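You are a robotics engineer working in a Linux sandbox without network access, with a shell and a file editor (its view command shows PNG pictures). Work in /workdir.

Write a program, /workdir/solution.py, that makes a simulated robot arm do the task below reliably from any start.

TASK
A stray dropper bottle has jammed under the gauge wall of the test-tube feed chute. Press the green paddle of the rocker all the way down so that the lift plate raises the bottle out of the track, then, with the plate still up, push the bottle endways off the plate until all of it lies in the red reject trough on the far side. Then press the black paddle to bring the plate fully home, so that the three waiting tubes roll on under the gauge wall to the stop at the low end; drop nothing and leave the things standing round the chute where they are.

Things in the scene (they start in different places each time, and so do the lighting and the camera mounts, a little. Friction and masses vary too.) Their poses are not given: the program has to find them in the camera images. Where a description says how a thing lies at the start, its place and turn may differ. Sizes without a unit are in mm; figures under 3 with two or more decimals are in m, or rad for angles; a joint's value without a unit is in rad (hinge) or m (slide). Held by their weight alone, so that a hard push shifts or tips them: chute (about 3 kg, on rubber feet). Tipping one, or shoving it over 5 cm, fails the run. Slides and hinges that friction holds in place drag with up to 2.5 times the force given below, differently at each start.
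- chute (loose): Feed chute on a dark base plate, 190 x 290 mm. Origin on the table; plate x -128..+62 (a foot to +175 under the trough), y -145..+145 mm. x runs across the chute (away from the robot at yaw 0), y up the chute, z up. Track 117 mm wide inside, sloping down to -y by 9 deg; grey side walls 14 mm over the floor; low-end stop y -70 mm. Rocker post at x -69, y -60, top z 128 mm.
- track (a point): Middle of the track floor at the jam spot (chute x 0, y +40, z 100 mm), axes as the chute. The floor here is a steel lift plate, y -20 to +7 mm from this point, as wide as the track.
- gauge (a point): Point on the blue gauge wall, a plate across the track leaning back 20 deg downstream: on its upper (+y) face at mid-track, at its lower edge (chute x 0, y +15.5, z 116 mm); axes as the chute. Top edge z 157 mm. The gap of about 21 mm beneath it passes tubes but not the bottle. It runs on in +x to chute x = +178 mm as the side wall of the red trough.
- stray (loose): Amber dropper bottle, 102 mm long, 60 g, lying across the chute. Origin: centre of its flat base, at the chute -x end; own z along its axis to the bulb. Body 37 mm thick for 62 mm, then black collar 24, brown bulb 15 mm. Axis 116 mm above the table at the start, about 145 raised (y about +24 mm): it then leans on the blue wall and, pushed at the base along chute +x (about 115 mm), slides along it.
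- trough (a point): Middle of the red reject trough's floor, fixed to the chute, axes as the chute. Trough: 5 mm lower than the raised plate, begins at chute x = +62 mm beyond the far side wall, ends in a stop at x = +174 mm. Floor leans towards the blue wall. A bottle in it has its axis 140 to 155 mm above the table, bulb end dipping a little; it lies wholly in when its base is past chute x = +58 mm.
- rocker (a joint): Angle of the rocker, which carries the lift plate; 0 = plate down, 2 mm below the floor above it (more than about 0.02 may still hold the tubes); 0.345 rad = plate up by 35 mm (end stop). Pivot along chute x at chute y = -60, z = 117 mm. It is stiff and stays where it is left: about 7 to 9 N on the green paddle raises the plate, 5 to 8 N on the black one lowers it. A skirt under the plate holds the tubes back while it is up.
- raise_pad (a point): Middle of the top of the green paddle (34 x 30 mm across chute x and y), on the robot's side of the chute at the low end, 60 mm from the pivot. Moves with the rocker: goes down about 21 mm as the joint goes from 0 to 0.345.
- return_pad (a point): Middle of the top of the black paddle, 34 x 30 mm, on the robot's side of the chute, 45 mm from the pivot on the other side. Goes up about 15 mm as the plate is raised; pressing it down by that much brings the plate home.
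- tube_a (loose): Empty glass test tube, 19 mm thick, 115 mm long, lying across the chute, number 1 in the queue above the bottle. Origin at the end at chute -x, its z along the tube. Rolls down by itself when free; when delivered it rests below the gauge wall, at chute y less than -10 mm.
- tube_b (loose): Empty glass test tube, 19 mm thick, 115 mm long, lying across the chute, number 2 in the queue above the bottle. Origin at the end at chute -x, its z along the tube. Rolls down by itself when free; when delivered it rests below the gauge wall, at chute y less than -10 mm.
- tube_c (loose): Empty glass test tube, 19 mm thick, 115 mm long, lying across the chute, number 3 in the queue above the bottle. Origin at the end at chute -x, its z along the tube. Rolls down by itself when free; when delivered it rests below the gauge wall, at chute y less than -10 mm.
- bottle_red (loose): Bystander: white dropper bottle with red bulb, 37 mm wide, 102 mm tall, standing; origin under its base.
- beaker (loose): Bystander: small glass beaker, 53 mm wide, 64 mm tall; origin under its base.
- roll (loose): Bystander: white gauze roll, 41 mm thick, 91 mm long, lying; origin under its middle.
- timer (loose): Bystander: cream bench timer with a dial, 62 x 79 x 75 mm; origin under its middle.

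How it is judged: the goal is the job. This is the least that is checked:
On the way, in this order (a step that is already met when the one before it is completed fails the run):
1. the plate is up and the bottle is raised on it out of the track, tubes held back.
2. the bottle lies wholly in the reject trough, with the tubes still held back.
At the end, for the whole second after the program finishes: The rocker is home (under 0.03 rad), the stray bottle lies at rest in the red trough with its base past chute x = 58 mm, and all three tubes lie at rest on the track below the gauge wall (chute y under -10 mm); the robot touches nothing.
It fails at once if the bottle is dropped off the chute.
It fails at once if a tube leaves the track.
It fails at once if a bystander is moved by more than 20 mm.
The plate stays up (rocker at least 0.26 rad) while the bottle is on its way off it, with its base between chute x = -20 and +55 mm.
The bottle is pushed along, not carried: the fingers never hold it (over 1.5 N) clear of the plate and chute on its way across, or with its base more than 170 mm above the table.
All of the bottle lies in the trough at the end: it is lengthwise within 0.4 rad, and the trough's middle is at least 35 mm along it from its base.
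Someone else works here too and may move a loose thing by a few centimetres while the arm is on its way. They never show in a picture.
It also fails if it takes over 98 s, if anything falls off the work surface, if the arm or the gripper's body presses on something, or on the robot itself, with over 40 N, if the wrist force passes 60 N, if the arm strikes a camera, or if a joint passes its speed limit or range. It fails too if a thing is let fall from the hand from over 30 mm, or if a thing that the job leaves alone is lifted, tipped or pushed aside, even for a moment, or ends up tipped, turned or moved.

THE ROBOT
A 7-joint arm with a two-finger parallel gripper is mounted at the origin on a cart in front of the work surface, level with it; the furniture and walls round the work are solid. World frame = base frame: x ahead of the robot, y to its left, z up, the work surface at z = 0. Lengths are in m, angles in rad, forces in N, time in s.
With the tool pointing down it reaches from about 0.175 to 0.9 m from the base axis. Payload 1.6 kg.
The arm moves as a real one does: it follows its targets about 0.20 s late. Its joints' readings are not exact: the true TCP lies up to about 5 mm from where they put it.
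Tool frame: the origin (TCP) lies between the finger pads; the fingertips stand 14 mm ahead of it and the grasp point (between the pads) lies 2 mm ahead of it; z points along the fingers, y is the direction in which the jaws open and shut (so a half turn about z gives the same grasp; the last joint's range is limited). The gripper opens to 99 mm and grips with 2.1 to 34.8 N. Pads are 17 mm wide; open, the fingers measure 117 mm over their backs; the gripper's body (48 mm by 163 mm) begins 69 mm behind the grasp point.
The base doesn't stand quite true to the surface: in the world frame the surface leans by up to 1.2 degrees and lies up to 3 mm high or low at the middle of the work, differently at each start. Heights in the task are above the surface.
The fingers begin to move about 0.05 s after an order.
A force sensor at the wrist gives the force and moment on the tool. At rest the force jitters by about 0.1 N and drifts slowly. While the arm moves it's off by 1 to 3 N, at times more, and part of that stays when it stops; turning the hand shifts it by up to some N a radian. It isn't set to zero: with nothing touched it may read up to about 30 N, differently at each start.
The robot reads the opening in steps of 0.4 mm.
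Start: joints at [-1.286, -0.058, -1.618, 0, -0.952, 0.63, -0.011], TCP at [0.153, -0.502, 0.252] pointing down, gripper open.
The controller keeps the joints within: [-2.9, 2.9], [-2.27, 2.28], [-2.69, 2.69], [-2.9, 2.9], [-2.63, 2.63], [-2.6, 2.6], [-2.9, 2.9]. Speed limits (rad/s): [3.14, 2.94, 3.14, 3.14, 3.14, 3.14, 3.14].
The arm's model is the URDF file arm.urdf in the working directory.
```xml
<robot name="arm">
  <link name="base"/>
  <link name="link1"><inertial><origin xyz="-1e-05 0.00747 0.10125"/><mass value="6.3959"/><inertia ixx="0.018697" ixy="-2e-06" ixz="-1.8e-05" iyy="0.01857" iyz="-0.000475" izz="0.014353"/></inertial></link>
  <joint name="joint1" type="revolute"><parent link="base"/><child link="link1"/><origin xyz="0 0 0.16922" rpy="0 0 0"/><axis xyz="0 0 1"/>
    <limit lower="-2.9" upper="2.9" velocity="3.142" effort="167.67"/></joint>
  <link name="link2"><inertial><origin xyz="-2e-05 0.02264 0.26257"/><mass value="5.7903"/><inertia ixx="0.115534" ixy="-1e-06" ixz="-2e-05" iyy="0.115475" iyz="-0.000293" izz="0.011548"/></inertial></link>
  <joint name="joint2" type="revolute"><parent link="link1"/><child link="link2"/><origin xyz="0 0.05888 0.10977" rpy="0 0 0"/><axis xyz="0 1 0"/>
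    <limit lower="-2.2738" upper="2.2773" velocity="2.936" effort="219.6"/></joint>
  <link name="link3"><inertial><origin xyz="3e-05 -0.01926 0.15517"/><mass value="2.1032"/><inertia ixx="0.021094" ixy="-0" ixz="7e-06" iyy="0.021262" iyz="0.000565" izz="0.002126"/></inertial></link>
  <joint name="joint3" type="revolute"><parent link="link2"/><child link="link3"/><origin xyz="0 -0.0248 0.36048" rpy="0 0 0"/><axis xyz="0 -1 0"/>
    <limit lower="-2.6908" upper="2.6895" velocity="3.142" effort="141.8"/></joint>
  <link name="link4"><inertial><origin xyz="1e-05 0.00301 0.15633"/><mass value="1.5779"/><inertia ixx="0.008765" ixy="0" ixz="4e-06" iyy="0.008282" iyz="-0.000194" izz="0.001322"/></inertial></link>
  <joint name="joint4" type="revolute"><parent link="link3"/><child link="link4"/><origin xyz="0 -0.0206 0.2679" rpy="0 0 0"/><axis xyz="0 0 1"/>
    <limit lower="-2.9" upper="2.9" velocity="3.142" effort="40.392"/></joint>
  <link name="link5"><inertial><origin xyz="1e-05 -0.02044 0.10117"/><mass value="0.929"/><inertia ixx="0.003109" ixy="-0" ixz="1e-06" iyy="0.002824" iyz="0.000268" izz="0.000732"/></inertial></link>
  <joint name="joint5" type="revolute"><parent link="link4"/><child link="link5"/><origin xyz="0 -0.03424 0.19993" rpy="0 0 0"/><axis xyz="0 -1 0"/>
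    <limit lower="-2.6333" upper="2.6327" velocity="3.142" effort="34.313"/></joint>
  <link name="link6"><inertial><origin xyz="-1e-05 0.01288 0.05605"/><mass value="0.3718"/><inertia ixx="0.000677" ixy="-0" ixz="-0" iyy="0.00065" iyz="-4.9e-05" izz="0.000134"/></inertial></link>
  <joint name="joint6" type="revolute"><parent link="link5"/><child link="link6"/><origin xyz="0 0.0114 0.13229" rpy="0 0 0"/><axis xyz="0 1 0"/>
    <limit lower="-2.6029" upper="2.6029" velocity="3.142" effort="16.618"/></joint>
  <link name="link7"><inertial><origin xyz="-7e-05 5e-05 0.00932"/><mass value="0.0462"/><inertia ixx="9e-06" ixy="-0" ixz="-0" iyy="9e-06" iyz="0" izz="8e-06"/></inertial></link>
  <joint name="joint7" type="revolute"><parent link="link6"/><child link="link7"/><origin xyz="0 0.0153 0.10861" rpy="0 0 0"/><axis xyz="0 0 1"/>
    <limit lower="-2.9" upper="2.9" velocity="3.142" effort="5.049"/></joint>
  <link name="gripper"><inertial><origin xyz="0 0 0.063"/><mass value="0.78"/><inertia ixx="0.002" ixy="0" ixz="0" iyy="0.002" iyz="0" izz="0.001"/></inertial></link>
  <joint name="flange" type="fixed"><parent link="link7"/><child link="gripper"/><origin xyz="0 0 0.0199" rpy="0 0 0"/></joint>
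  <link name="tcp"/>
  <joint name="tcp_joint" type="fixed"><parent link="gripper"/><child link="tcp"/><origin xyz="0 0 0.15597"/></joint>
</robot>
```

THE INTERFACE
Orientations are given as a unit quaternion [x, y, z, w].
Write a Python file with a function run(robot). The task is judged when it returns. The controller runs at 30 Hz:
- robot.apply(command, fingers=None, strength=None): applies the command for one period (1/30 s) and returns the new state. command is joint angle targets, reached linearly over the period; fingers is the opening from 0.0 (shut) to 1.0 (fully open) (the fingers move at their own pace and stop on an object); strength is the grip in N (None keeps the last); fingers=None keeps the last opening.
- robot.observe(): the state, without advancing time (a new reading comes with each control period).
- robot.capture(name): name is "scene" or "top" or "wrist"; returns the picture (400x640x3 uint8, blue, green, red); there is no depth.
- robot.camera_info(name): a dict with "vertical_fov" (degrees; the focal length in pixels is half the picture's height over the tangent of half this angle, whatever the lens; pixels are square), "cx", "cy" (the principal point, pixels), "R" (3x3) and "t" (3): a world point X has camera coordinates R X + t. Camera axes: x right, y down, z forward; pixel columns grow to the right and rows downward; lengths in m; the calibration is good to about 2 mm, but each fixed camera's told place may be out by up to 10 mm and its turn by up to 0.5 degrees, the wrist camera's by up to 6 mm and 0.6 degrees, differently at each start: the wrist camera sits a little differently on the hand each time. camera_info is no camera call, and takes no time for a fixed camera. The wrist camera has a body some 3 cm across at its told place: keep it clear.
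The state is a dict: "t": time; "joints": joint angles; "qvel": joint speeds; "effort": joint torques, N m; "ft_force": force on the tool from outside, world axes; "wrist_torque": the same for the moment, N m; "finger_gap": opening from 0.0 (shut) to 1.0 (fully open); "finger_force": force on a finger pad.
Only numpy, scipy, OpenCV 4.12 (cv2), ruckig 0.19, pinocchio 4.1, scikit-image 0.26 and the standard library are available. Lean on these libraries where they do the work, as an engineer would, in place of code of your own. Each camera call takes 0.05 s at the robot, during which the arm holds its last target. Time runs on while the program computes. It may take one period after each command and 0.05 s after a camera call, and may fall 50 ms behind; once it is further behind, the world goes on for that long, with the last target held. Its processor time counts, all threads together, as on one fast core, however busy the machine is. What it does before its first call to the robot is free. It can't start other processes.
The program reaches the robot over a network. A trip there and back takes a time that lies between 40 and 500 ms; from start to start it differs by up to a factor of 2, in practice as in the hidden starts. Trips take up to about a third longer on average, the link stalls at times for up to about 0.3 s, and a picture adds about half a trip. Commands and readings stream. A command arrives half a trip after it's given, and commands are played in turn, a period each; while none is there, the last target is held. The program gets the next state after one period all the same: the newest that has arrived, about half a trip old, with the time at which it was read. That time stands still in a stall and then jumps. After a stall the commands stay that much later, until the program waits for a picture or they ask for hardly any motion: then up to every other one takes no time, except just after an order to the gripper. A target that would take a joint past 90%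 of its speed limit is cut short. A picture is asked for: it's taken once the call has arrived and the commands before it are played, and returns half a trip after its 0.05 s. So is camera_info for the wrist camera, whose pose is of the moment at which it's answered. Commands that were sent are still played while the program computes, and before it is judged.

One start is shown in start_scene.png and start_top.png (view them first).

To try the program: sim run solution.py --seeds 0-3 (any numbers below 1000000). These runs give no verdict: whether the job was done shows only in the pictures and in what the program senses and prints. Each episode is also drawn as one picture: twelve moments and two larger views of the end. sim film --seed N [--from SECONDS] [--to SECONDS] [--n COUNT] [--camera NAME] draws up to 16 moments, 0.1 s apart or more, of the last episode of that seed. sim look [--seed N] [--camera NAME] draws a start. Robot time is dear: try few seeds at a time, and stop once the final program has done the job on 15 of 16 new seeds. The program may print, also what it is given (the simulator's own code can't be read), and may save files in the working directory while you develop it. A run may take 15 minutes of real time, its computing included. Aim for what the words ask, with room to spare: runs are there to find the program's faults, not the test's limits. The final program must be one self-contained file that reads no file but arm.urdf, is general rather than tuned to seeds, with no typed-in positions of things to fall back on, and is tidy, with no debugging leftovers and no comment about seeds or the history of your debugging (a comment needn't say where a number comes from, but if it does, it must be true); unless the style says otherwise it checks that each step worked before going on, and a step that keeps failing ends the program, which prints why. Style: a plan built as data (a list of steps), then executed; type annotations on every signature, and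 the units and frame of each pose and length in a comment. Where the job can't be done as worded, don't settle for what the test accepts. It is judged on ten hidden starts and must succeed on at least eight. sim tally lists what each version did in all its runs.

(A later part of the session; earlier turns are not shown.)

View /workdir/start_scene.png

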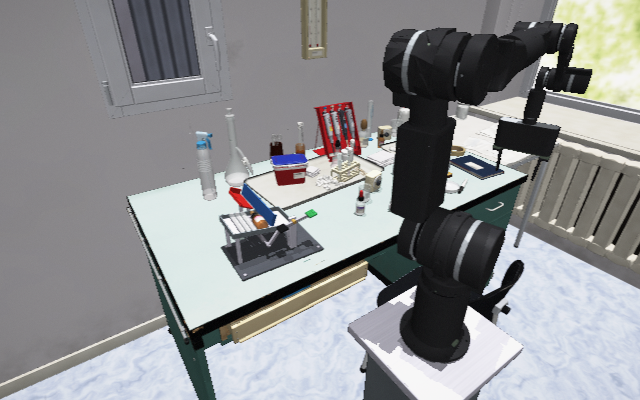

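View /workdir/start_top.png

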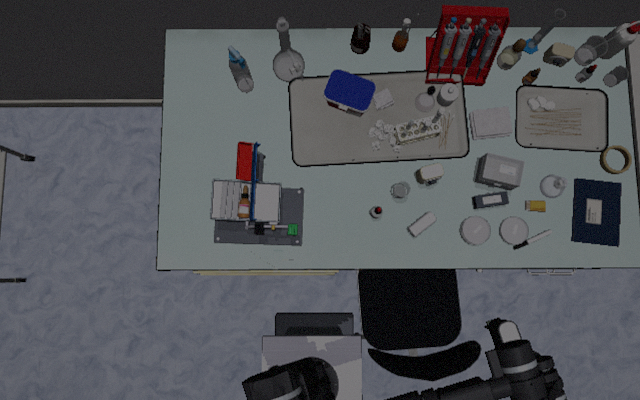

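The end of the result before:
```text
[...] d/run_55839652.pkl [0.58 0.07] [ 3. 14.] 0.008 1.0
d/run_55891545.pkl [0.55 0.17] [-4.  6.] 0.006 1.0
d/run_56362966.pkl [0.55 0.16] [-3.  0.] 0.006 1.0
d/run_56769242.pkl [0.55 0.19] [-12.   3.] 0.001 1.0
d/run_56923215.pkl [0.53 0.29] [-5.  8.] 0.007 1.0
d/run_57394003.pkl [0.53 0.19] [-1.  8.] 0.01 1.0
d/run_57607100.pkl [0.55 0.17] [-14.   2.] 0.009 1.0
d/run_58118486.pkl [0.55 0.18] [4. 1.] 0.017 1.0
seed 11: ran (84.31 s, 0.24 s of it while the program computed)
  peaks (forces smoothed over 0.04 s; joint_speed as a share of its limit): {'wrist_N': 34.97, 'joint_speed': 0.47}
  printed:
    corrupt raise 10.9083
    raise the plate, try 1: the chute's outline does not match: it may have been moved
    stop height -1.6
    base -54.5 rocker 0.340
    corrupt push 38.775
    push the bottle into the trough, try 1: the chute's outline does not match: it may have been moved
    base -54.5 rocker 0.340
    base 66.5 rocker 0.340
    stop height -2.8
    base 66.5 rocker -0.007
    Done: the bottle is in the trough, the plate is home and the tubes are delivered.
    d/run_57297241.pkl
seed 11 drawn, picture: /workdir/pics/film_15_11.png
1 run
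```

```bash
cd /workdir; cat > midcal.py <<'E'
import pickle,glob,numpy as np,solution as S,time
rng=np.random.default_rng(0);res={}
for f in sorted(glob.glob('d/run_*.pkl'))[1:7]:
    D=pickle.load(open(f,'rb'));C=D['fits'][0][1][0];M=D['fits'][0][1][2]
    for size in(.01,.02,.04):
      for first in(1,2):
        V=[S.View(p[1],c) for p,c in zip(D['pics'][1:4],D['infos'][1:4])];a=rng.uniform(0,6.28)
        for v in V[first:]: v.world=v.world@C@S.pose((size*np.cos(a),size*np.sin(a),0))@np.linalg.inv(C)
        t=time.process_time()
        try:
            e=S.fit_chute(V,S.spot_chute(V[0],S.Estimate(np.eye(4),0.,np.eye(4))),S.CALIBRATE);j=S.Job.__new__(S.Job);j.known=e;j.check_calibration()
            r='ACCEPT %.1f'%(np.linalg.norm(e.mount[:3,3]-M[:3,3])*1e3)
        except S.StepFailed: r='rej'
        res.setdefault(size,[]).append(r+' %.1fs'%(time.process_time()-t))
for k in res: print(k,res[k])
E
python3 midcal.py; cat solution.py; awk 'length>115' solution.py | wc -l
```

```text
0.01 ['rej 0.9s', 'rej 1.2s', 'rej 0.8s', 'rej 1.0s', 'rej 0.7s', 'rej 0.8s', 'rej 0.6s', 'rej 0.6s', 'rej 0.6s', 'rej 1.1s', 'rej 1.3s', 'rej 0.8s']
0.02 ['rej 1.2s', 'rej 0.7s', 'rej 0.9s', 'rej 1.3s', 'rej 0.8s', 'rej 0.4s', 'rej 1.5s', 'rej 0.5s', 'rej 1.2s', 'rej 0.6s', 'rej 1.3s', 'rej 0.4s']
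0.04 ['rej 1.0s', 'rej 0.4s', 'rej 1.4s', 'rej 0.5s', 'rej 1.2s', 'rej 0.8s', 'rej 0.5s', 'rej 0.5s', 'rej 0.7s', 'rej 0.4s', 'rej 1.2s', 'rej 0.4s']
"""Clear a stray bottle from the test-tube feed chute: lift it, push it off, lower the plate.

The chute is found by fitting a box model of its blue wall, red trough and green paddle to
their outlines in the wrist camera's pictures. All touching is done with the shut fingertips.

Units are m, rad, N and s unless a comment says otherwise. A pose is a 4x4 matrix. Frames:
  world   the robot's base: x ahead, y left, z up
  chute   on the table: x across the track towards the trough, y up the track, z up
  tip     the tool frame, moved along the fingers to the middle of the shut fingertips
  camera  x right, y down, z forward
"""
import itertools
from dataclasses import dataclass, replace
from typing import Any, Callable, Iterator, Sequence

import cv2
import numpy as np
import pinocchio as pin
from ruckig import InputParameter, Ruckig, Trajectory
from scipy.optimize import least_squares
from scipy.spatial.transform import Rotation

Array = np.ndarray


class StepFailed(Exception):
    """A step, or the check on it, did not come out as it should."""


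def pose(place: Sequence[float], turn: Sequence[float] = (0.0, 0.0, 0.0)) -> Array:
    """Pose from a place (m) and a rotation vector (rad), both in the parent frame."""
    result = np.eye(4)
    result[:3, :3] = pin.exp3(np.asarray(turn, float))
    result[:3, 3] = place
    return result


def transform(frame: Array, points: Array) -> Array:
    """Points (m) given in a frame, expressed in that frame's parent."""
    return points @ frame[:3, :3].T + frame[:3, 3]


def tip_pose(place: Sequence[float], yaw: float = 0.0, lean: float = 0.0) -> Array:
    """Tip pose (chute frame) at a place (m), pointing down with the camera on the +x side.

    lean (rad) swings the fingertips towards the camera's side; yaw (rad) turns all about z.
    """
    return pose(place, (0.0, 0.0, yaw)) @ pose((0.0, 0.0, 0.0), (0.0, np.pi - lean, 0.0))


# ---------------------------------------------------------------- the chute

def box(frame: Array, *spans: tuple[float, float]) -> Array:
    """Corners (m, parent frame) of a box with the x, y and z spans (mm) in the given frame."""
    return transform(frame, np.array(list(itertools.product(*spans))) / 1000)


# Frames of the parts, in the chute frame (m, rad). Sizes that the task does not give were
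# measured in wrist camera pictures.
WALL = pose((0.0, 0.0155, 0.116), (0.349, 0.0, 0.0))      # lower edge of the wall's face
TROUGH = pose((0.0, 0.0175, 0.1175), (0.5, 0.0, 0.0))      # lower edge of the trough's floor
PIVOT = pose((0.0, -0.060, 0.117))                        # rocker at angle 0
# Where the tip is when it rests on the middle of a paddle, in the rocker's frame (m).
GREEN_PAD = np.array([-0.086, -0.0605, 0.0200])
BLACK_PAD = np.array([-0.086, 0.0440, 0.0015])
ROCKER_UP = 0.345                                         # rad, at the end stop
ROCKER_TOLERANCE = 0.02                                   # rad, for the angle as a picture shows it

# Corners of the coloured boxes: blue and red in the chute frame, green in the rocker's (m).
BLUE_BOXES = [box(WALL, (-62, 62), (-3.5, 0), (2.2, 43.9)),
              box(WALL, (62, 178), (-3.5, -0.7), (-0.9, 43.7)),
              *(box(WALL, (x - 1.8, x + 1.8), (-14.2, -1), (3.4, 41)) for x in (-60.8, 60.5, 172))]
RED_BOXES = [box(TROUGH, (62, 174.4), (0, 47.7), (-3, 0)),
             box(TROUGH, (62, 174.4), (44.7, 47.7), (0, 6)),
             box(TROUGH, (174.4, 177.5), (4.8, 46.6), (0, 17.8))]
GREEN_BOX = box(pose((-0.0865, -0.0607, 0.0156), (-0.16, 0.0, 0.0)), (-16.4, 16.4), (-14.5, 14.5), (-4.5, 0))

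BOTTLE_LENGTH = 0.102                                     # m
BOTTLE_Y, BOTTLE_Z = 0.024, 0.145                         # m, chute frame: axis when raised
TROUGH_START, TROUGH_END = 0.062, 0.174                   # m, chute x
TUBE_WIDTH = 0.019                                        # m
# Axis of the first delivered tube, with y up the sloping track (m, rad; chute frame).
LOWEST_TUBE = pose((0.0, -0.0605, 0.0936), (0.157, 0.0, 0.0))


def rocker_frame(angle: float) -> Array:
    """Pose of the rocker (chute frame) at an angle (rad)."""
    return PIVOT @ pose((0.0, 0.0, 0.0), (angle, 0.0, 0.0))


def coloured_boxes(rocker: float) -> dict[str, list[Array]]:
    """Corners (m, chute frame) of the boxes of each colour, at a rocker angle (rad)."""
    return {"blue": BLUE_BOXES, "red": RED_BOXES,
            "green": [transform(rocker_frame(rocker), GREEN_BOX)]}


# ---------------------------------------------------------------- seeing

MOVED = 0.006             # m: two estimates further apart than this mean the chute was moved
GRIPPER_ROW = 345         # px: the gripper's body fills the wrist picture below this row


@dataclass(frozen=True)
class Estimate:
    """What is known of the chute and of the wrist camera's errors."""
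    chute: Array          # pose of the chute, world frame
    rocker: float         # rad
    mount: Array          # pose of the told camera frame in the true one

    def shifted(self, by: Array) -> "Estimate":
        """Changed by: chute place (m) and turn (rad) in the chute frame, rocker (rad),
        mount place (m) and turn (rad) in the camera frame."""
        return Estimate(self.chute @ pose(by[0:3], by[3:6]), self.rocker + by[6],
                        pose(by[7:10], by[10:13]) @ self.mount)

    def distance(self, other: "Estimate") -> float:
        """Largest gap (m) between the places of the paddle and the trough's end in two estimates."""
        ends = np.array([[-0.086, -0.120, 0.130], [0.174, 0.030, 0.130]])           # m, chute frame
        return np.linalg.norm(transform(self.chute, ends) - transform(other.chute, ends), axis=1).max()


# How far a fit expects each value to be out, in the order and units of Estimate.shifted.
CALIBRATE = np.array([0.05, 0.05, 0.004, 0.012, 0.012, 0.3, 0.01] + [0.004] * 3 + [0.006] * 3)
TRACK = np.array([0.05, 0.05, 0.0, 0.0, 0.0, 0.3, 0.3] + [0.0] * 6)
CONFIRM = np.array([0.003, 0.003, 0.0, 0.0, 0.0, 0.003, 0.0] + [0.0] * 6)


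class View:
    """One picture, split into colours, with the camera that took it."""

    def __init__(self, image: Array, info: dict[str, Any]) -> None:
        self.image = image
        self.focal = image.shape[0] / 2 / np.tan(np.radians(info["vertical_fov"]) / 2)  # px
        self.centre = np.array([info["cx"], info["cy"]])                                # px
        self.world = np.eye(4)                # pose of the world in the told camera frame
        self.world[:3, :3], self.world[:3, 3] = info["R"], info["t"]
        b, g, r = cv2.split(cv2.GaussianBlur(image, (3, 3), 0).astype(np.float32))
        self.masks = {
            "blue": (b - g > 0.2 * b + 3) & (b > r),
            "red": (r - np.maximum(g, b) > 0.55 * r + 3) & (np.abs(g - b) < 0.12 * r + 3),
            "green": g - np.maximum(r, b) > 0.3 * g + 3,
            "amber": (r - b > 0.45 * r + 3) & (g - b > 0.15 * r + 2) & (g < 0.85 * r),
        }

    def blobs(self, colour: str) -> list[Array]:
        """Outlines (px) of the patches of a colour, leaving out specks."""
        contours, _ = cv2.findContours(self.masks[colour].astype(np.uint8), cv2.RETR_EXTERNAL,
                                       cv2.CHAIN_APPROX_NONE)
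        return [c[:, 0].astype(float) for c in contours if cv2.contourArea(c) > 30]

    def project(self, estimate: Estimate, points: Array) -> Array:
        """Pixels of points (m, chute frame)."""
        seen = transform(estimate.mount @ self.world @ estimate.chute, points)
        return self.centre + self.focal * seen[:, :2] / seen[:, 2:]

    def on_level(self, pixel: Array, height: float) -> Array:
        """The point (m, world frame) at a height (m, world z) that is seen at a pixel."""
        camera = np.linalg.inv(self.world)
        ray = camera[:3, :3] @ np.append((pixel - self.centre) / self.focal, 1.0)
        return camera[:3, 3] + ray * (height - camera[2, 3]) / ray[2]

    def sample(self, layer: Array, estimate: Estimate, points: Array) -> Array:
        """Values of a picture-sized layer at points (m, chute frame); 0 outside the picture."""
        pixels = self.project(estimate, points).astype(np.float32)[None]
        return cv2.remap(layer.astype(np.float32), pixels, None, cv2.INTER_LINEAR)[0]

    def outside(self, estimate: Estimate, boxes: list[Array], pixels: Array) -> Array:
        """How far (px) each pixel lies outside the outline of boxes (m, chute frame)."""
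        distances = []
        for corners in boxes:
            flat = self.project(estimate, corners)
            hull = flat[cv2.convexHull(flat.astype(np.float32), returnPoints=False)[:, 0]]
            edges = np.diff(hull, axis=0, append=hull[:1])
            normals = edges[:, ::-1] * (1, -1) / np.hypot(*edges.T)[:, None]
            distances.append((normals @ pixels.T - np.sum(normals * hull, axis=1)[:, None]).max(axis=0))
        return np.min(distances, axis=0)

    def outline(self, estimate: Estimate, colour: str) -> Array:
        """Sub-pixel outline (px) of those patches of a colour that lie where the chute has it."""
        boxes = coloured_boxes(estimate.rocker)[colour]
        near = [blob for blob in self.blobs(colour) if self.outside(estimate, boxes, blob).min() < 20]
        if not near:
            return np.empty((0, 2))
        pixels = np.vstack(near)[::3]
        along = np.vstack([np.roll(blob, -3, axis=0) - np.roll(blob, 3, axis=0) for blob in near])[::3]
        outward = along[:, ::-1] * (-1, 1) / np.maximum(np.hypot(*along.T), 1e-6)[:, None]
        # The edge is where the colour is halfway between inside and outside, whatever the light.
        steps = np.linspace(-2.0, 2.5, 10)                                          # px
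        across = (pixels[:, None] + steps[:, None] * outward[:, None]).astype(np.float32)
        colours = cv2.remap(self.image.astype(np.float32), across, None, cv2.INTER_LINEAR)
        colours -= colours[:, -1:]
        inside = np.einsum("nsc,nc->ns", colours, colours[:, 0]) / (1 + np.sum(colours[:, :1] ** 2, axis=2))
        edge = pixels + outward * (steps[0] + np.trapezoid(inside.clip(0, 1), steps))[:, None]
        return edge[np.all((pixels > 3) & (pixels < (self.image.shape[1] - 4, GRIPPER_ROW)), axis=1)]


def spot_chute(view: View, known: Estimate) -> Estimate:
    """Rough chute pose from the green and red patches that best line up with a blue wall."""
    boxes = coloured_boxes(known.rocker)
    paddle, trough = boxes["green"][0].mean(axis=0), boxes["red"][0].mean(axis=0)  # m, chute frame
    span = trough - paddle
    wall_top = np.linspace((-0.06, 0.0, 0.155), (0.17, 0.0, 0.155), 24)             # m, chute frame
    blue = cv2.dilate(view.masks["blue"].astype(np.uint8), np.ones((9, 9), np.uint8))
    best, best_score = None, 0.3
    for green, red in itertools.product(view.blobs("green"), view.blobs("red")):
        start = view.on_level(green.mean(axis=0), paddle[2])                        # m, world frame
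        seen = view.on_level(red.mean(axis=0), trough[2]) - start
        if abs(np.linalg.norm(seen) - np.linalg.norm(span)) > 0.04:
            continue
        yaw = np.arctan2(seen[1], seen[0]) - np.arctan2(span[1], span[0])
        guess = replace(known, chute=pose(start, (0.0, 0.0, yaw)) @ pose(-paddle))
        score = view.sample(blue, guess, wall_top).mean()
        if score > best_score:
            best, best_score = guess, score
    if best is None:
        raise StepFailed("the chute is not to be seen")
    return best


def fit_chute(views: list[View], start: Estimate, spread: Array) -> Estimate:
    """Fit the model to the outlines in the views; values whose spread is 0 stay as they are."""
    outlines = [(view, colour, pixels) for view in views for colour in ("blue", "red", "green")
                if len(pixels := view.outline(start, colour))]
    if not {"blue", "green"} <= {colour for _, colour, _ in outlines}:
        raise StepFailed("the chute is not where it was expected")
    scaling = np.diag(spread)[:, spread > 0]

    def misses(values: Array) -> list[Array]:
        estimate = start.shifted(scaling @ values)
        boxes = coloured_boxes(estimate.rocker)
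        return [view.outside(estimate, boxes[colour], pixels) for view, colour, pixels in outlines]

    def residuals(values: Array, scale: float) -> Array:
        # Cauchy loss with a scale (px) on the outlines only; the prior stays quadratic.
        miss = np.concatenate(misses(values))
        return np.append(0.5 * np.sign(miss) * np.sqrt(np.log1p((miss / scale) ** 2)), values)

    values = np.zeros(scaling.shape[1])
    for scale in (6.0, 1.0):
        values = least_squares(residuals, values, args=(scale,), method="lm", ftol=1e-3).x
    # Things in front may cut into a patch, but no part of a patch can lie outside the model.
    final = misses(values)
    spills = any(len(miss) > 20 and np.mean(miss > 3.0) > 0.25 for miss in final)
    if spills or np.mean(np.abs(np.concatenate(final)) < 2.0) < 0.45:
        raise StepFailed("the chute's outline does not match: it may have been moved")
    return start.shifted(scaling @ values)


def bottle_base(view: View, estimate: Estimate) -> float:
    """Chute x (m) of the base of the bottle that lies along the wall, on the plate or beyond."""
    xs = np.arange(-0.070, TROUGH_END + 0.006, 0.0005)                              # m, chute x
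    back = np.column_stack([xs, np.full_like(xs, BOTTLE_Y), np.full_like(xs, BOTTLE_Z + 0.012)])
    amber = xs[view.sample(view.masks["amber"], estimate, back) > 0.5]
    if len(amber) < 40 or abs(np.ptp(amber) - BOTTLE_LENGTH) > 0.015:
        raise StepFailed("the bottle is not lying along the wall")
    return float(amber[0])


def tubes_delivered(view: View, estimate: Estimate) -> int:
    """Number of tubes in the row at the low end; each shows as a bright band with dark sides."""
    grey = view.image.mean(axis=2)
    xs = np.linspace(-0.040, 0.045, 30)                                             # m, chute x

    def brightness(y: float) -> Array:
        """Along the line that lies y (m) up the track from the first tube's axis."""
        line = np.column_stack([xs, np.full_like(xs, y), np.zeros_like(xs)])
        return 1 + view.sample(grey, estimate, transform(LOWEST_TUBE, line))

    for count in range(3):
        axis = count * TUBE_WIDTH                                                   # m up the track
        for side in (axis - TUBE_WIDTH / 2, axis + TUBE_WIDTH / 2):
            darkest = np.min([brightness(side + slack) for slack in np.linspace(-0.003, 0.003, 13)], axis=0)
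< truncated lines 276-297 >
... / PERIOD) + 2)[1:]:
        yield path.at_time(t)[0][0]


class Arm:
    """Moves the shut fingertips; all poses are tip poses in the world frame."""

    def __init__(self, robot: Any) -> None:
        self.model = pin.buildModelFromUrdf("arm.urdf")
        tcp = self.model.frames[self.model.getFrameId("tcp")]
        placement = tcp.placement * pin.SE3(pose((0.0, 0.0, FINGERTIP)))
        self.tip = self.model.addFrame(pin.Frame("tip", tcp.parentJoint, placement, pin.FrameType.OP_FRAME))
        self.data = self.model.createData()
        self.robot = robot
        self.state = robot.observe()
        self.target = np.array(self.state["joints"])      # rad, the last command

    def forward(self, joints: Array) -> Array:
        """Tip pose at joint angles (rad)."""
        pin.framesForwardKinematics(self.model, self.data, np.asarray(joints))
        return self.data.oMf[self.tip].homogeneous.copy()

    def inverse(self, goal: Array, seed: Array) -> Array:
        """Joint angles (rad) near the seed that give a tip pose."""
        joints = seed.copy()
        for _ in range(100):
            now = self.forward(joints)
            error = np.append(goal[:3, 3] - now[:3, 3], pin.log3(goal[:3, :3] @ now[:3, :3].T))
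            if np.abs(error).max() < 1e-6 and np.all(np.abs(joints) < self.model.upperPositionLimit - 0.05):
                return joints
            jacobian = pin.computeFrameJacobian(self.model, self.data, joints, self.tip, pin.LOCAL_WORLD_ALIGNED)
            step = jacobian.T @ np.linalg.solve(jacobian @ jacobian.T + 1e-5 * np.eye(6), error)
            joints += step * 0.2 / max(0.2, np.abs(step).max())
        raise StepFailed("a pose is out of reach")

    def command(self, joints: Array) -> None:
        """Send joint targets (rad) for one period, with the fingers shut."""
        self.target = joints
        self.state = self.robot.apply(joints, fingers=0.0)

    def hold(self, seconds: float) -> Array:
        """Stay put for a time (s); returns the mean wrist force (N, world frame)."""
        forces = []
        for _ in range(round(seconds / PERIOD)):
            self.command(self.target)
            forces.append(self.state["ft_force"])
        return np.mean(forces, axis=0)

    def settle(self) -> None:
        """Wait until the readings show the arm at rest on its target."""
        for _ in range(round(3.0 / PERIOD)):
            self.command(self.target)
            if np.abs(self.state["joints"] - self.target).max() < 8e-4:
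                return
        raise StepFailed("the arm does not reach its target")

    def swing(self, goal: Array) -> None:
        """Turn about the base to a far tip pose, in joint space."""
        start, seed = self.target, self.target.copy()
        here = self.forward(start)
        seed[0] += np.arctan2(goal[1, 3], goal[0, 3]) - np.arctan2(here[1, 3], here[0, 3])
        travel = self.inverse(goal, seed) - start
        size = max(np.abs(travel).max(), 1e-3)            # rad
        for share in ramp(1.2 / size, 2.0 / size):
            self.command(start + share * travel)

    def move(self, goal: Array, speed: float = 0.25, force_limit: float = np.inf) -> None:
        """Go straight to a tip pose at a speed (m/s); fails if the force changes by the limit (N)."""
        start = self.forward(self.target)
        shift = goal[:3, 3] - start[:3, 3]                # m, world frame
        turn = pin.log3(start[:3, :3].T @ goal[:3, :3])   # rad, tip frame
        length, angle = max(np.linalg.norm(shift), 1e-4), max(np.linalg.norm(turn), 1e-4)
        unloaded = np.array(self.state["ft_force"])
        for share in ramp(min(speed / length, 1.5 / angle), min(0.6 / length, 3.5 / angle)):
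            waypoint = pose(share * shift) @ start @ pose((0.0, 0.0, 0.0), share * turn)
            self.command(self.inverse(waypoint, self.target))
            if np.linalg.norm(self.state["ft_force"] - unloaded) > force_limit:
                self.move(start)
                raise StepFailed("the fingers met something in their way")

    def press(self, gap: float, stroke: float) -> Array:
        """Press a paddle gap (m) ahead of the fingers through its stroke (m), onto its end stop.

        Returns the measured tip pose at the stop. The arm is springy, so capping how far the
        command may run ahead of the measured tip caps the force, however late the readings are.
        """
        start = self.forward(self.target)
        axis = start[:3, 2]
        unloaded = self.hold(0.2)
        depth, touched = 0.0, False                       # m along tip z, commanded
        for _ in range(round(15.0 / PERIOD)):
            load = (unloaded - self.state["ft_force"]) @ axis
            tip = self.forward(self.state["joints"])
            reached = (tip - start)[:3, 3] @ axis         # m along tip z, measured
            if load > STOP_FORCE:
                return tip
            if load > TOUCH_FORCE and not touched:
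                gap, touched = reached, True
            if reached > gap + stroke + 0.008:
                break
            speed = 0.012 if depth < gap + stroke else 0.0015        # m/s
            depth = max(depth, min(depth + speed * PERIOD, reached + MAX_LEAD))
            self.command(self.inverse(start @ pose((0.0, 0.0, depth)), self.target))
        raise StepFailed("no end stop was felt under the paddle")


# ---------------------------------------------------------------- the job

# Tip poses in the chute frame (m, rad).
SEARCH_VIEW = tip_pose((0.020, 0.0, 0.380), yaw=-1.0)
SIDE_VIEW = tip_pose((0.020, 0.010, 0.340), yaw=0.65)
OVERVIEW = tip_pose((0.020, 0.055, 0.320), lean=0.15)
CLEAR_Z = 0.185           # m, chute z: the fingertips pass over everything on the chute
PRESS_GAP = 0.012         # m above a paddle, where pressing begins
PUSH_Y, PUSH_Z = 0.025, 0.140     # m, chute frame: line of the fingertips along the wall
PUSH_LEAN = 0.25          # rad: the fingertips lead, so they touch the base near its middle
TIP_EDGE = 0.0082         # m, chute x: leading edge of the leaning fingertips ahead of the tip
BASE_GOAL = 0.068         # m, chute x: leaves the bottle clear of both ends of the trough
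BUMP_FORCE = 8.0          # N: far more than it takes to slide the bottle


class Job:
    """The robot and what it knows, with the actions and checks that the plan is made of."""

    def __init__(self, robot: Any) -> None:
        self.robot = robot
        self.arm = Arm(robot)
        self.known = Estimate(np.eye(4), 0.0, np.eye(4))
        self.base_x = np.nan  # m, chute x of the bottle's base
        self.overreach = 0.0  # m, tip z: how much further the fingers reach than the camera implies

    # Looking and going.

    def picture(self, camera: str) -> View:
        """A picture taken with the arm at rest."""
        self.arm.settle()
        return View(self.robot.capture(camera), self.robot.camera_info(camera))

    def go(self, goal: Array, speed: float = 0.25, force_limit: float = np.inf) -> None:
        """Go straight to a tip pose (chute frame); speed in m/s, force_limit in N."""
        self.arm.move(self.known.chute @ goal @ pose((0.0, 0.0, -self.overreach)), speed, force_limit)

    def rise(self) -> None:
        """Take the fingertips straight up until they are clear of the chute."""
        here = self.arm.forward(self.arm.target)          # tip pose, world frame
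        lift = self.known.chute[2, 3] + CLEAR_Z - here[2, 3]          # m
        if lift > 0.002:
            self.arm.move(pose((0.0, 0.0, lift)) @ here)

    def search(self) -> None:
        """Find the chute afresh in a wide view, keeping the known lean of the table."""
        self.go(SEARCH_VIEW)
        view = self.picture("wrist")
        offset = np.linalg.inv(self.known.chute) @ spot_chute(view, self.known).chute  # chute frame
        slide = pose((*offset[:2, 3], 0.0), (0.0, 0.0, np.arctan2(offset[1, 0], offset[0, 0])))
        self.known = fit_chute([view], replace(self.known, chute=self.known.chute @ slide), TRACK)

    def track(self) -> View:
        """Measure the chute and the rocker from the overview pose."""
        self.go(OVERVIEW)
        view = self.picture("wrist")
        self.known = fit_chute([view], self.known, TRACK)
        return view

    def inspect(self) -> View:
        """Withdraw and get a centred, measured overview, following the chute if it was moved."""
        self.rise()
        before = self.known
        try:
            view = self.track()
            if self.known.distance(before) < MOVED:
                return view
        except StepFailed:
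            self.search()
        return self.track()

    def confirm(self) -> None:
        """Make sure from close by that the chute is still in its place, and refine that place."""
        seen = fit_chute([self.picture("wrist")], self.known, CONFIRM)
        if seen.distance(self.known) > MOVED:
            raise StepFailed("the chute has been moved")
        self.known = seen

    # Actions.

    def approach(self) -> None:
        """Spot the chute with the top camera and bring the wrist camera over it."""
        self.known = spot_chute(self.picture("top"), self.known)
        self.arm.swing(self.known.chute @ SEARCH_VIEW)

    def calibrate(self) -> None:
        """Fit the chute and the wrist camera's mount together, to views from three sides."""
        self.go(SEARCH_VIEW)
        views = [self.picture("wrist")]
        self.known = spot_chute(views[0], replace(self.known, rocker=0.0, mount=np.eye(4)))
        for goal in (SIDE_VIEW, OVERVIEW):
            self.go(goal)
            views.append(self.picture("wrist"))
        self.known = fit_chute(views, self.known, CALIBRATE)

    def press_paddle(self, paddle: Array, end_angle: float) -> float:
        """Press a paddle (point in the rocker's frame, m) until the rocker is at end_angle (rad).

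        Returns how far (m, chute z) the measured tip stopped above the expected height.
        """
        top = transform(rocker_frame(self.known.rocker), paddle)      # m, chute frame
        end = transform(rocker_frame(end_angle), paddle)              # m, chute frame
        x, y = (top[:2] + end[:2]) / 2
        self.go(tip_pose((x, y + 0.030, CLEAR_Z)))        # aside, so that the wall is in view too
        self.confirm()
        self.go(tip_pose((x, y, top[2] + PRESS_GAP)), speed=0.08)
        self.arm.settle()
        stop = self.arm.press(PRESS_GAP, top[2] - end[2])             # tip pose, world frame
        height = (np.linalg.inv(self.known.chute) @ stop)[2, 3] - end[2]
        if abs(height) > 0.012:
            raise StepFailed(f"the fingers stopped {1000 * height:+.0f} mm from the paddle's end stop")
        return height

    def raise_plate(self) -> None:
        """Press the green paddle all the way down; its stop also gauges the fingertips' height."""
        self.overreach = self.press_paddle(GREEN_PAD, ROCKER_UP)

    def push_bottle(self) -> None:
        """Come down behind the bottle's base and slide it along the wall into the trough."""
        behind = self.base_x - TIP_EDGE - 0.018           # m, chute x
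        end = BASE_GOAL - TIP_EDGE                        # m, chute x
        self.go(tip_pose((behind, PUSH_Y, CLEAR_Z), lean=PUSH_LEAN))
        self.confirm()
        self.go(tip_pose((behind, PUSH_Y, PUSH_Z), lean=PUSH_LEAN), 0.05, BUMP_FORCE)
        self.confirm()
        self.go(tip_pose((end, PUSH_Y, PUSH_Z), lean=PUSH_LEAN), 0.03, BUMP_FORCE)
        self.arm.hold(0.3)
        self.go(tip_pose((end - 0.010, PUSH_Y, PUSH_Z), lean=PUSH_LEAN), 0.05)

    def lower_plate(self) -> None:
        """Press the black paddle all the way down."""
        self.press_paddle(BLACK_PAD, 0.0)

    # Checks.

    def check_arrived(self) -> None:
        """The arm has come to rest where it was sent."""
        self.arm.settle()

    def check_calibration(self) -> None:
        """The fitted errors of the wrist camera are of a size that it can have."""
        mount = self.known.mount
        if np.linalg.norm(mount[:3, 3]) > 0.014 or np.linalg.norm(pin.log3(mount[:3, :3])) > 0.03:
            raise StepFailed("the views of the chute disagree")

    def check_plate_up(self) -> None:
        """The rocker is at its upper stop and the bottle lies raised along the wall."""
        view = self.inspect()
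        if self.known.rocker < ROCKER_UP - ROCKER_TOLERANCE:
            raise StepFailed(f"the rocker is only at {self.known.rocker:.2f} rad")
        self.base_x = bottle_base(view, self.known)

    def check_bottle_rejected(self) -> None:
        """The whole bottle lies in the trough."""
        self.base_x = bottle_base(self.inspect(), self.known)
        if self.base_x < TROUGH_START:
            raise StepFailed(f"the bottle's base is only at chute x = {1000 * self.base_x:.0f} mm")

    def check_delivered(self) -> None:
        """The rocker is home, the tubes are at the low end and the bottle is still in the trough."""
        view = self.inspect()
        if self.known.rocker > ROCKER_TOLERANCE:
            raise StepFailed(f"the rocker is still at {self.known.rocker:.2f} rad")
        if (count := tubes_delivered(view, self.known)) < 3:
            raise StepFailed(f"only {count} of the 3 tubes can be seen at the low end")
        if bottle_base(view, self.known) < TROUGH_START:
            raise StepFailed("the bottle is no longer wholly in the trough")


@dataclass(frozen=True)
class Step:
    """One step of the plan; its functions raise StepFailed when things are not right."""
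    name: str
    act: Callable[[Job], None]
    check: Callable[[Job], None]
    before_retry: Callable[[Job], object]


PLAN = [
    Step("go to the chute", Job.approach, Job.check_arrived, Job.rise),
    Step("measure the chute", Job.calibrate, Job.check_calibration, Job.rise),
    Step("raise the plate", Job.raise_plate, Job.check_plate_up, Job.inspect),
    Step("push the bottle into the trough", Job.push_bottle, Job.check_bottle_rejected, Job.check_plate_up),
    Step("bring the plate home", Job.lower_plate, Job.check_delivered, Job.inspect),
]
TRIES = 3


def carry_out(step: Step, job: Job) -> bool:
    """Try a step until its check passes; False if it keeps failing."""
    for attempt in range(TRIES):
        try:
            if attempt:
                step.before_retry(job)
            step.act(job)
            step.check(job)
            return True
        except StepFailed as failure:
            print(f"{step.name}, try {attempt + 1}: {failure}")
    return False


def run(robot: Any) -> None:
    """Carry out the plan, stopping clear of the chute at a step that keeps failing."""
    job = Job(robot)
    for step in PLAN:
        if not carry_out(step, job):
            print(f"Stopped: could not {step.name}.")
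            job.rise()
            return
    print("Done: the bottle is in the trough, the plate is home and the tubes are delivered.")
0
```

```bash
cd /workdir; python3 - <<'E'
s=open('solution.py').read()
def rep(a,b):
    global s
    assert a in s,a
    s=s.replace(a,b)
rep("from scipy.spatial.transform import Rotation\n","")
rep('''# Frames of the parts, in the chute frame (m, rad). Sizes that the task does not give were
# measured in wrist camera pictures.
''','''# The chute's shape is from the task's description, filled in and refined by measuring it with
# the wrist camera and, for the paddles' heights, by touch.
# Frames of the parts, in the chute frame (m, rad).
''')
rep("(0.5, 0.0, 0.0))      #","(0.5, 0.0, 0.0))     #")
rep("    span = trough - paddle\n","    span = trough - paddle                                                          # m, chute frame\n")
rep("axis=0)  # m, chute frame\n    span","axis=0)   # m, chute frame\n    span")
rep("- start\n        if abs(np.linalg.norm(seen)","- start                   # m, world frame\n        if abs(np.linalg.norm(seen)")
rep("    back = np.column_stack([xs,","    # A line along the upper side of the bottle (m, chute frame).\n    back = np.column_stack([xs,")
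rep('''        start = self.forward(self.target)
        shift''','''        start = self.forward(self.target)                 # tip pose, world frame
        shift''')
rep('''        start = self.forward(self.target)
        axis''','''        start = self.forward(self.target)                 # tip pose, world frame
        axis''')
rep("        here = self.forward(start)\n","        here = self.forward(start)                        # tip pose, world frame\n")
rep("        x, y = (top[:2] + end[:2]) / 2\n","        x, y = (top[:2] + end[:2]) / 2                                # m, chute frame\n")
rep("        slide = pose((*offset","        # Only the part of the offset that lies in the plane of the table.\n        slide = pose((*offset")
rep("Change the","Change the") if False else None
rep('''        """Changed by: chute place''','''        """A copy changed by: chute place''')
open('solution.py','w').write(s)
E
python3 - <<'E'
import pickle,numpy as np,cv2,solution as S
D=pickle.load(open('d/run_57607100.pkl','rb'));rows=[];fits={i:f for i,f,_ in D['fits']}
for i in (5,7,8):
    v=S.View(D['pics'][i][1],D['infos'][i]);m=np.dstack([v.masks[k] for k in('blue','green','red')]).astype(np.uint8)*255;m[v.masks['amber']]=(0,160,255)
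    e=S.Estimate(*fits[i]);print(i,{c:np.mean(abs(v.outside(e,b,p))<2).round(2) for c,b in S.coloured_boxes(e.rocker).items() if len(p:=v.outline(e,c))})
    rows.append(cv2.hconcat([v.image,m]))
cv2.imwrite('z2.png',cv2.vconcat(rows))
E
```

View /workdir/z2.png

```text
5 {'blue': np.float64(0.84), 'red': np.float64(0.9), 'green': np.float64(1.0)}
7 {'blue': np.float64(0.7), 'green': np.float64(0.96)}
8 {'blue': np.float64(0.84), 'red': np.float64(0.57), 'green': np.float64(1.0)}
```

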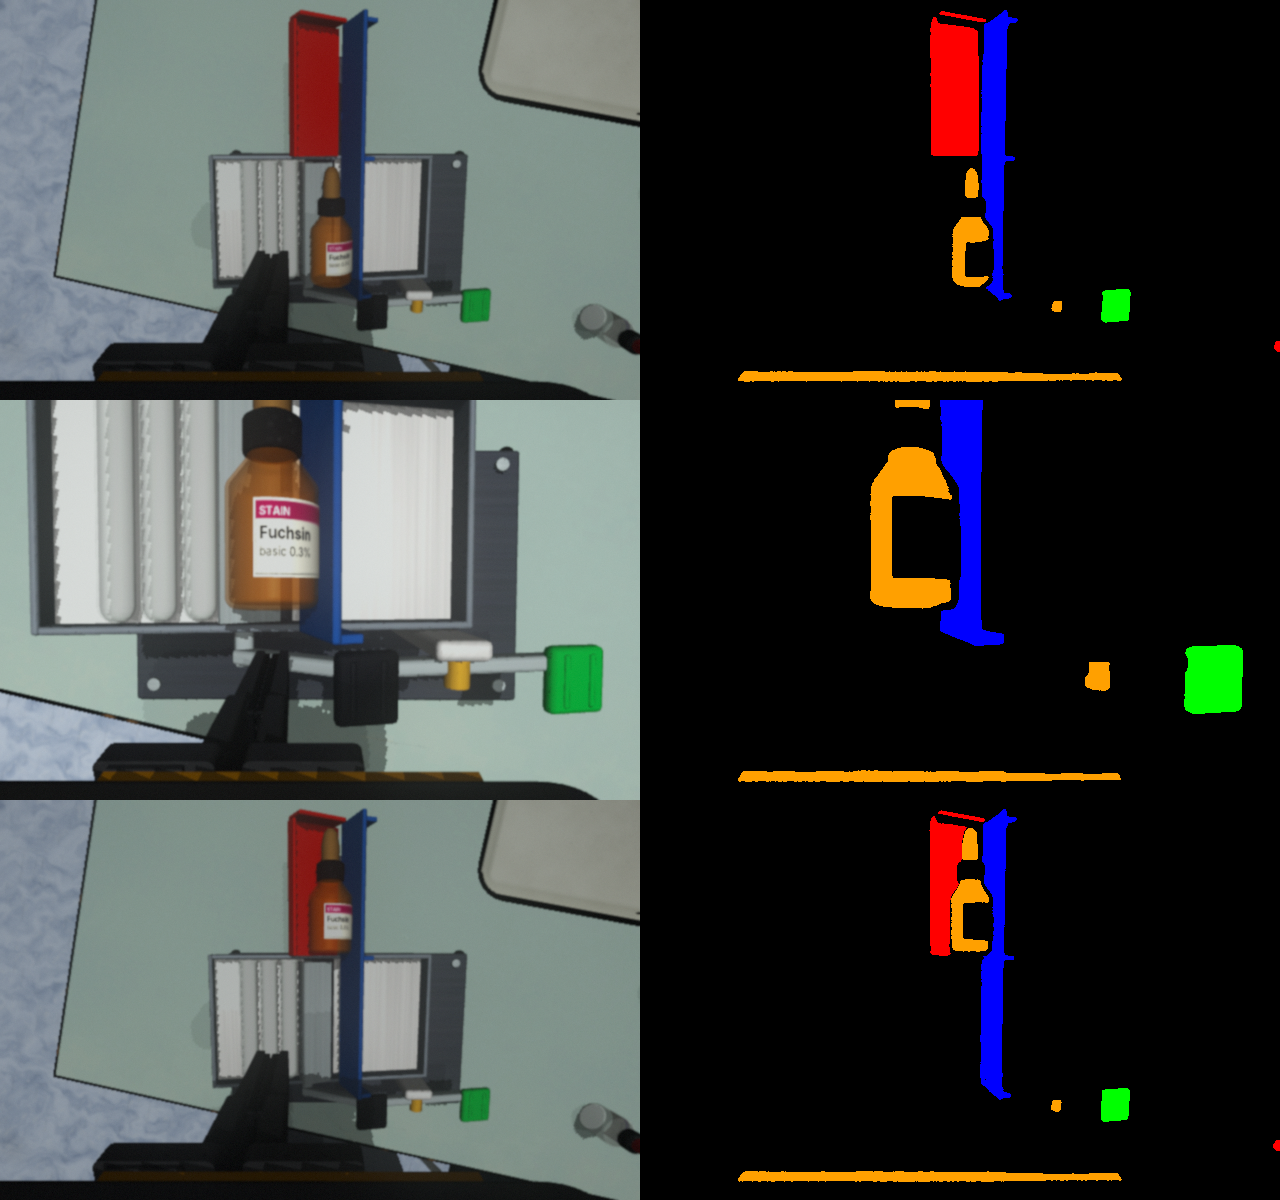

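```bash
cd /workdir; cat > marg.py <<'E'
import pickle,glob,numpy as np,cv2,solution as S
np.set_printoptions(precision=2,suppress=True,linewidth=200)
for f in sorted(glob.glob('d/run_*.pkl')):
    D=pickle.load(open(f,'rb'));fits={i:x for i,x,_ in D['fits'] if x};o={k:[] for k in('blue','red','green','amber')};bg={k:[] for k in o};fr=[]
    for i in (3,4):
        if i not in fits: continue
        v=S.View(D['pics'][i][1],D['infos'][i]);e=S.Estimate(*fits[i][:3]);b,g,r=cv2.split(cv2.GaussianBlur(v.image,(3,3),0).astype(np.float32)+.01)
        sc=dict(blue=(b-g-3)/b,red=(r-np.maximum(g,b)-3)/r,green=(g-np.maximum(r,b)-3)/g)
        for c,bs in S.coloured_boxes(e.rocker).items():
            m=np.zeros((400,640),np.uint8)
            for x in bs: cv2.fillConvexPoly(m,cv2.convexHull(v.project(e,x).round().astype(np.int32)),1)
            o[c]+=list(sc[c][cv2.erode(m,np.ones((5,5)))>0]);bg[c]+=list(sc[c][(cv2.dilate(m,np.ones((41,41)))>0)&(cv2.dilate(m,np.ones((7,7)))==0)])
        if i==3: o['amber']=((r-b-3)/r)[:345][v.masks['amber'][:345]]
    print(f[-12:-4],*[f'{c} {np.percentile(o[c],[5,50])} bg{np.percentile(bg[c],97):.2f}' for c in('blue','red','green')],'amber',np.percentile(o['amber'],[10,50]))
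D=pickle.load(open('d/run_57607100.pkl','rb'));rows=[]
for i in (0,9,10):
    v=S.View(D['pics'][i][1],D['infos'][i]);m=np.dstack([v.masks[k] for k in('blue','green','red')]).astype(np.uint8)*255;m[v.masks['amber']]=(0,160,255)
    rows.append(cv2.hconcat([v.image,m]))
cv2.imwrite('z2.png',cv2.vconcat(rows))
E
python3 marg.py
```

View /workdir/z2.png

```text
54353122 blue [0.25 0.39] bg-0.01 red [0.69 0.88] bg-0.02 green [0.56 0.64] bg0.07 amber [0.56 0.74]
55754517 blue [0.39 0.46] bg0.07 red [0.91 0.98] bg-0.03 green [0.64 0.65] bg0.03 amber [0.53 0.67]
55839652 blue [0.41 0.45] bg0.01 red [0.93 0.97] bg-0.05 green [0.62 0.63] bg0.05 amber [0.53 0.76]
55891545 blue [0.41 0.47] bg0.05 red [0.93 0.98] bg-0.04 green [0.6  0.62] bg0.04 amber [0.55 0.77]
56362966 blue [0.4  0.44] bg-0.02 red [0.91 0.97] bg-0.04 green [0.6  0.63] bg0.08 amber [0.54 0.71]
56769242 blue [0.39 0.48] bg0.06 red [0.88 0.95] bg-0.05 green [0.52 0.63] bg0.04 amber [0.54 0.67]
56923215 blue [0.39 0.47] bg0.01 red [0.93 0.99] bg-0.02 green [0.62 0.64] bg0.07 amber [0.58 0.81]
57297241 blue [0.47 0.49] bg0.02 red [0.9  0.94] bg-0.04 green [0.61 0.64] bg0.04 amber [0.51 0.71]
57394003 blue [0.34 0.43] bg0.01 red [0.94 0.98] bg0.00 green [0.65 0.67] bg0.05 amber [0.53 0.7 ]
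57607100 blue [0.13 0.3 ] bg0.04 red [0.54 0.81] bg-0.03 green [0.57 0.6 ] bg0.05 amber [0.5  0.57]
58118486 blue [0.31 0.4 ] bg0.04 red [0.78 0.91] bg-0.04 green [0.55 0.58] bg0.04 amber [0.51 0.67]
```

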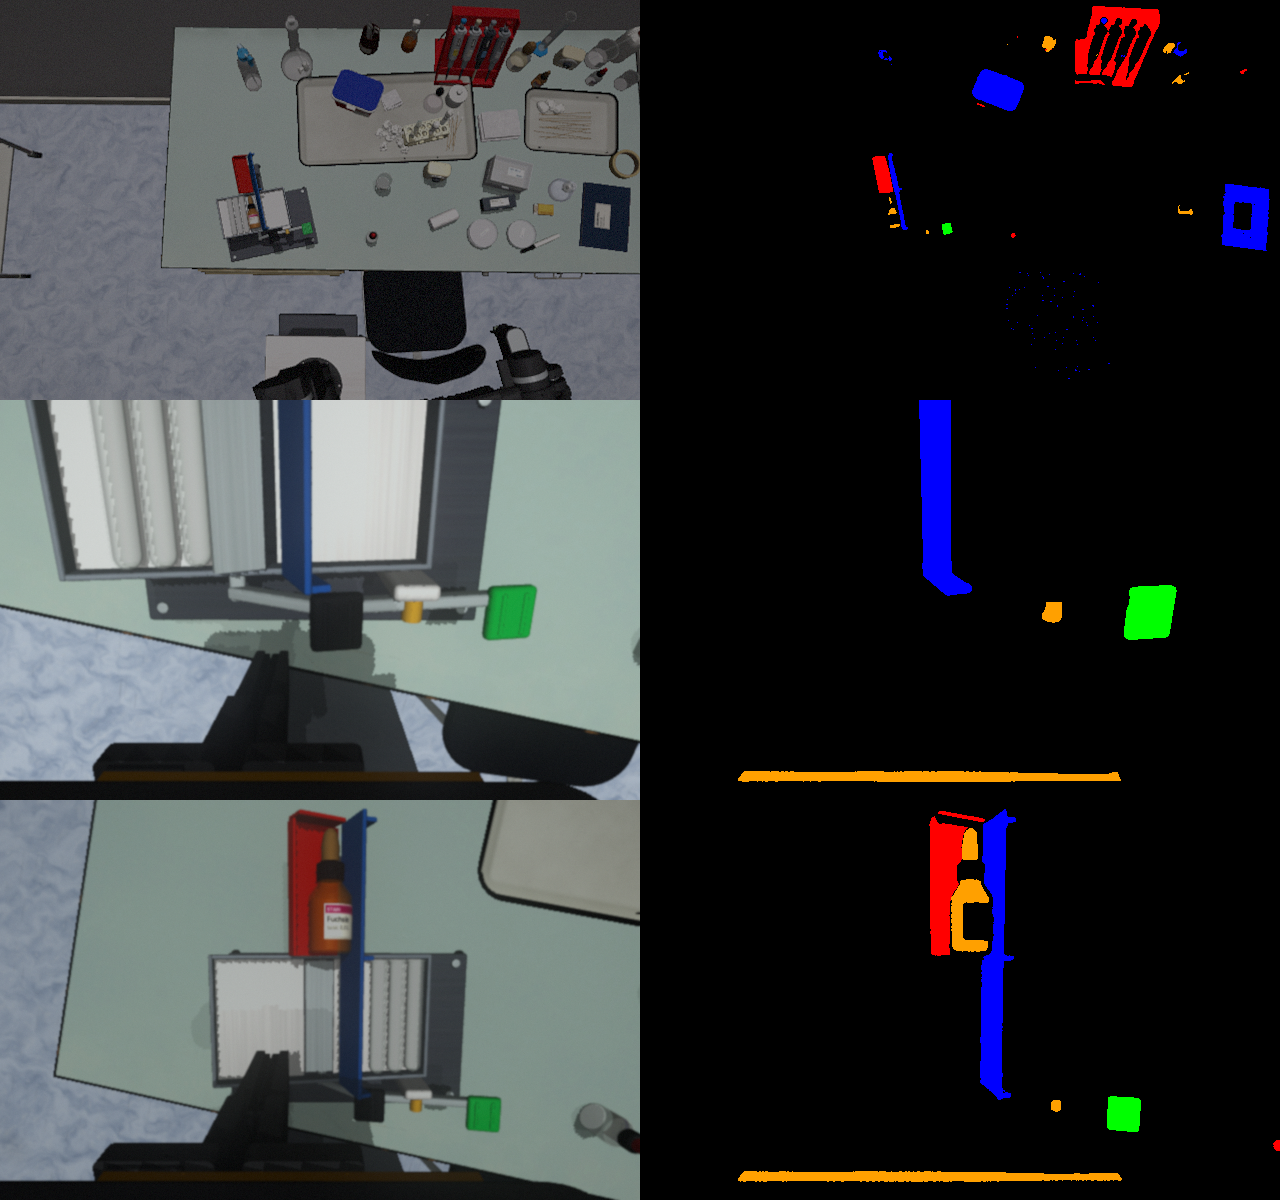

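```bash
cd /workdir; cp solution.py v2.py; python3 - <<'E'
s=open('solution.py').read()
def rep(a,b):
    global s
    assert a in s,a
    s=s.replace(a,b)
rep('''        b, g, r = cv2.split(cv2.GaussianBlur(image, (3, 3), 0).astype(np.float32))
''','''        smooth = cv2.GaussianBlur(image, (3, 3), 0).astype(np.float32)
        haze = np.percentile(smooth[::4, ::4], 1)         # grey level that black things show
        b, g, r = cv2.split(np.maximum(smooth - np.float32(haze), 0))
''')
rep("0.55 * r + 3","0.5 * r + 3");rep("0.45 * r + 3","0.4 * r + 3")
open('solution.py','w').write(s)
E
cat > stress.py <<'E'
import pickle,glob,numpy as np,importlib,sys
S=importlib.import_module(sys.argv[1])
T={'none':lambda x:x,'haze':lambda x:x*.88+22,'dim':lambda x:x*.55,'bright':lambda x:x*1.35,'cool':lambda x:x*[1.08,1,.92],'warm':lambda x:x*[.92,1,1.08]}
for n,t in T.items():
  out=[]
  for f in sorted(glob.glob('d/run_*.pkl')):
    D=pickle.load(open(f,'rb'))
    if len(D['pics'])!=11: continue
    V=[S.View(t(p[1].astype(float)).clip(0,255).astype(np.uint8),c) for p,c in zip(D['pics'],D['infos'])];E=S.Estimate(np.eye(4),0.,np.eye(4));i=0
    try:
        S.spot_chute(V[0],E);e=S.fit_chute(V[1:4],S.spot_chute(V[1],E),S.CALIBRATE);r=[];b=[]
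        for i in range(4,11):
            e=S.fit_chute([V[i]],e,S.TRACK if i in(5,8,10) else S.CONFIRM)
            if i in(5,8,10): r.append(e.rocker);b.append(S.bottle_base(V[i],e))
        out.append('%+d,%+d,%d,%d'%((r[0]-.345)*1e3,r[2]*1e3,b[2]*1e3,S.tubes_delivered(V[10],e)))
    except S.StepFailed as x: out.append(f'FAIL{i}:{str(x)[4:16]}')
  print(n,out)
E
export OMP_NUM_THREADS=1; python3 stress.py v2 > a.txt & python3 stress.py solution > b.txt; wait; cat a.txt; echo; cat b.txt
```

```text
none ['-1,-3,64,3', '+0,+0,66,3', '+0,-6,65,3', '+3,+0,64,3', '-1,-5,65,3', '+4,+0,65,3', '-4,-4,66,3', '+0,+1,66,3', '+0,+0,64,3']
haze ['FAIL0:chute is not', 'FAIL5:bottle is no', 'FAIL5:bottle is no', 'FAIL0:chute is not', 'FAIL0:chute is not', '+5,+5,65,3', '-3,-2,66,3', "FAIL4:chute's outl", '+3,+3,65,3']
dim ['+0,-1,64,3', '+0,+0,66,3', '+0,-5,66,3', '+1,+1,65,3', '+0,-3,65,3', '+6,+2,65,3', '-1,-1,66,3', '+5,+5,67,3', '+3,+3,65,3']
bright ['-1,-2,64,3', '+0,-1,66,3', '+0,-6,65,3', '+1,+0,64,3', '-1,-5,65,3', '+5,+2,65,3', '-4,-4,66,3', '+1,+2,66,3', '+0,+0,65,3']
cool ['-1,+0,64,3', '+0,+0,66,3', '-2,-8,65,3', '+1,+0,64,3', '-3,-7,65,3', '+0,-3,64,3', '-6,-5,66,3', '+0,+0,66,3', '-2,-4,64,3']
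warm ['+1,-2,64,3', '+3,+2,66,3', '+2,-3,66,3', '+5,+1,64,3', '+1,-3,65,3', '+6,+1,65,3', '+0,+0,66,3', '+7,+8,66,3', '+6,+3,65,3']

none ['+0,-2,64,3', '+0,+0,66,3', '+0,-5,65,3', '+3,+0,64,3', '-2,-4,65,3', '+4,+0,65,3', '-3,-3,66,3', '+0,+0,66,3', '+0,+0,65,3']
haze ['+0,-1,64,3', '+0,+0,66,3', '+0,-5,65,3', '+3,+0,64,3', '+0,-3,65,3', '+4,+2,65,3', '-2,-3,66,3', '+0,+1,66,3', '+0,+0,65,3']
dim ['+1,-1,64,3', '+0,+1,67,3', '+0,-5,66,3', '+2,+1,65,3', '+2,+0,66,3', '+6,+1,65,3', '-1,-1,66,3', '+1,+0,66,3', '+1,+0,65,3']
bright ['-1,-2,64,3', '-1,+0,66,3', '+0,-7,65,3', '+2,+0,64,3', '+0,-5,65,3', '+6,+2,65,3', '-3,-4,66,3', '-2,-4,66,3', '-1,-2,65,3']
cool ['-1,-2,64,3', '-1,-2,66,3', '-2,-7,65,3', '+1,+0,64,3', '-3,-5,65,3', '+1,-2,64,3', '-6,-5,66,3', '-4,-6,66,3', '-1,-2,64,3']
warm ['+2,-1,64,3', '+3,+2,66,3', '+2,-3,66,3', '+5,+2,64,3', '+1,-2,66,3', '+5,+1,65,3', '+0,+0,66,3', '+3,+1,66,3', '+3,+0,65,3']
```

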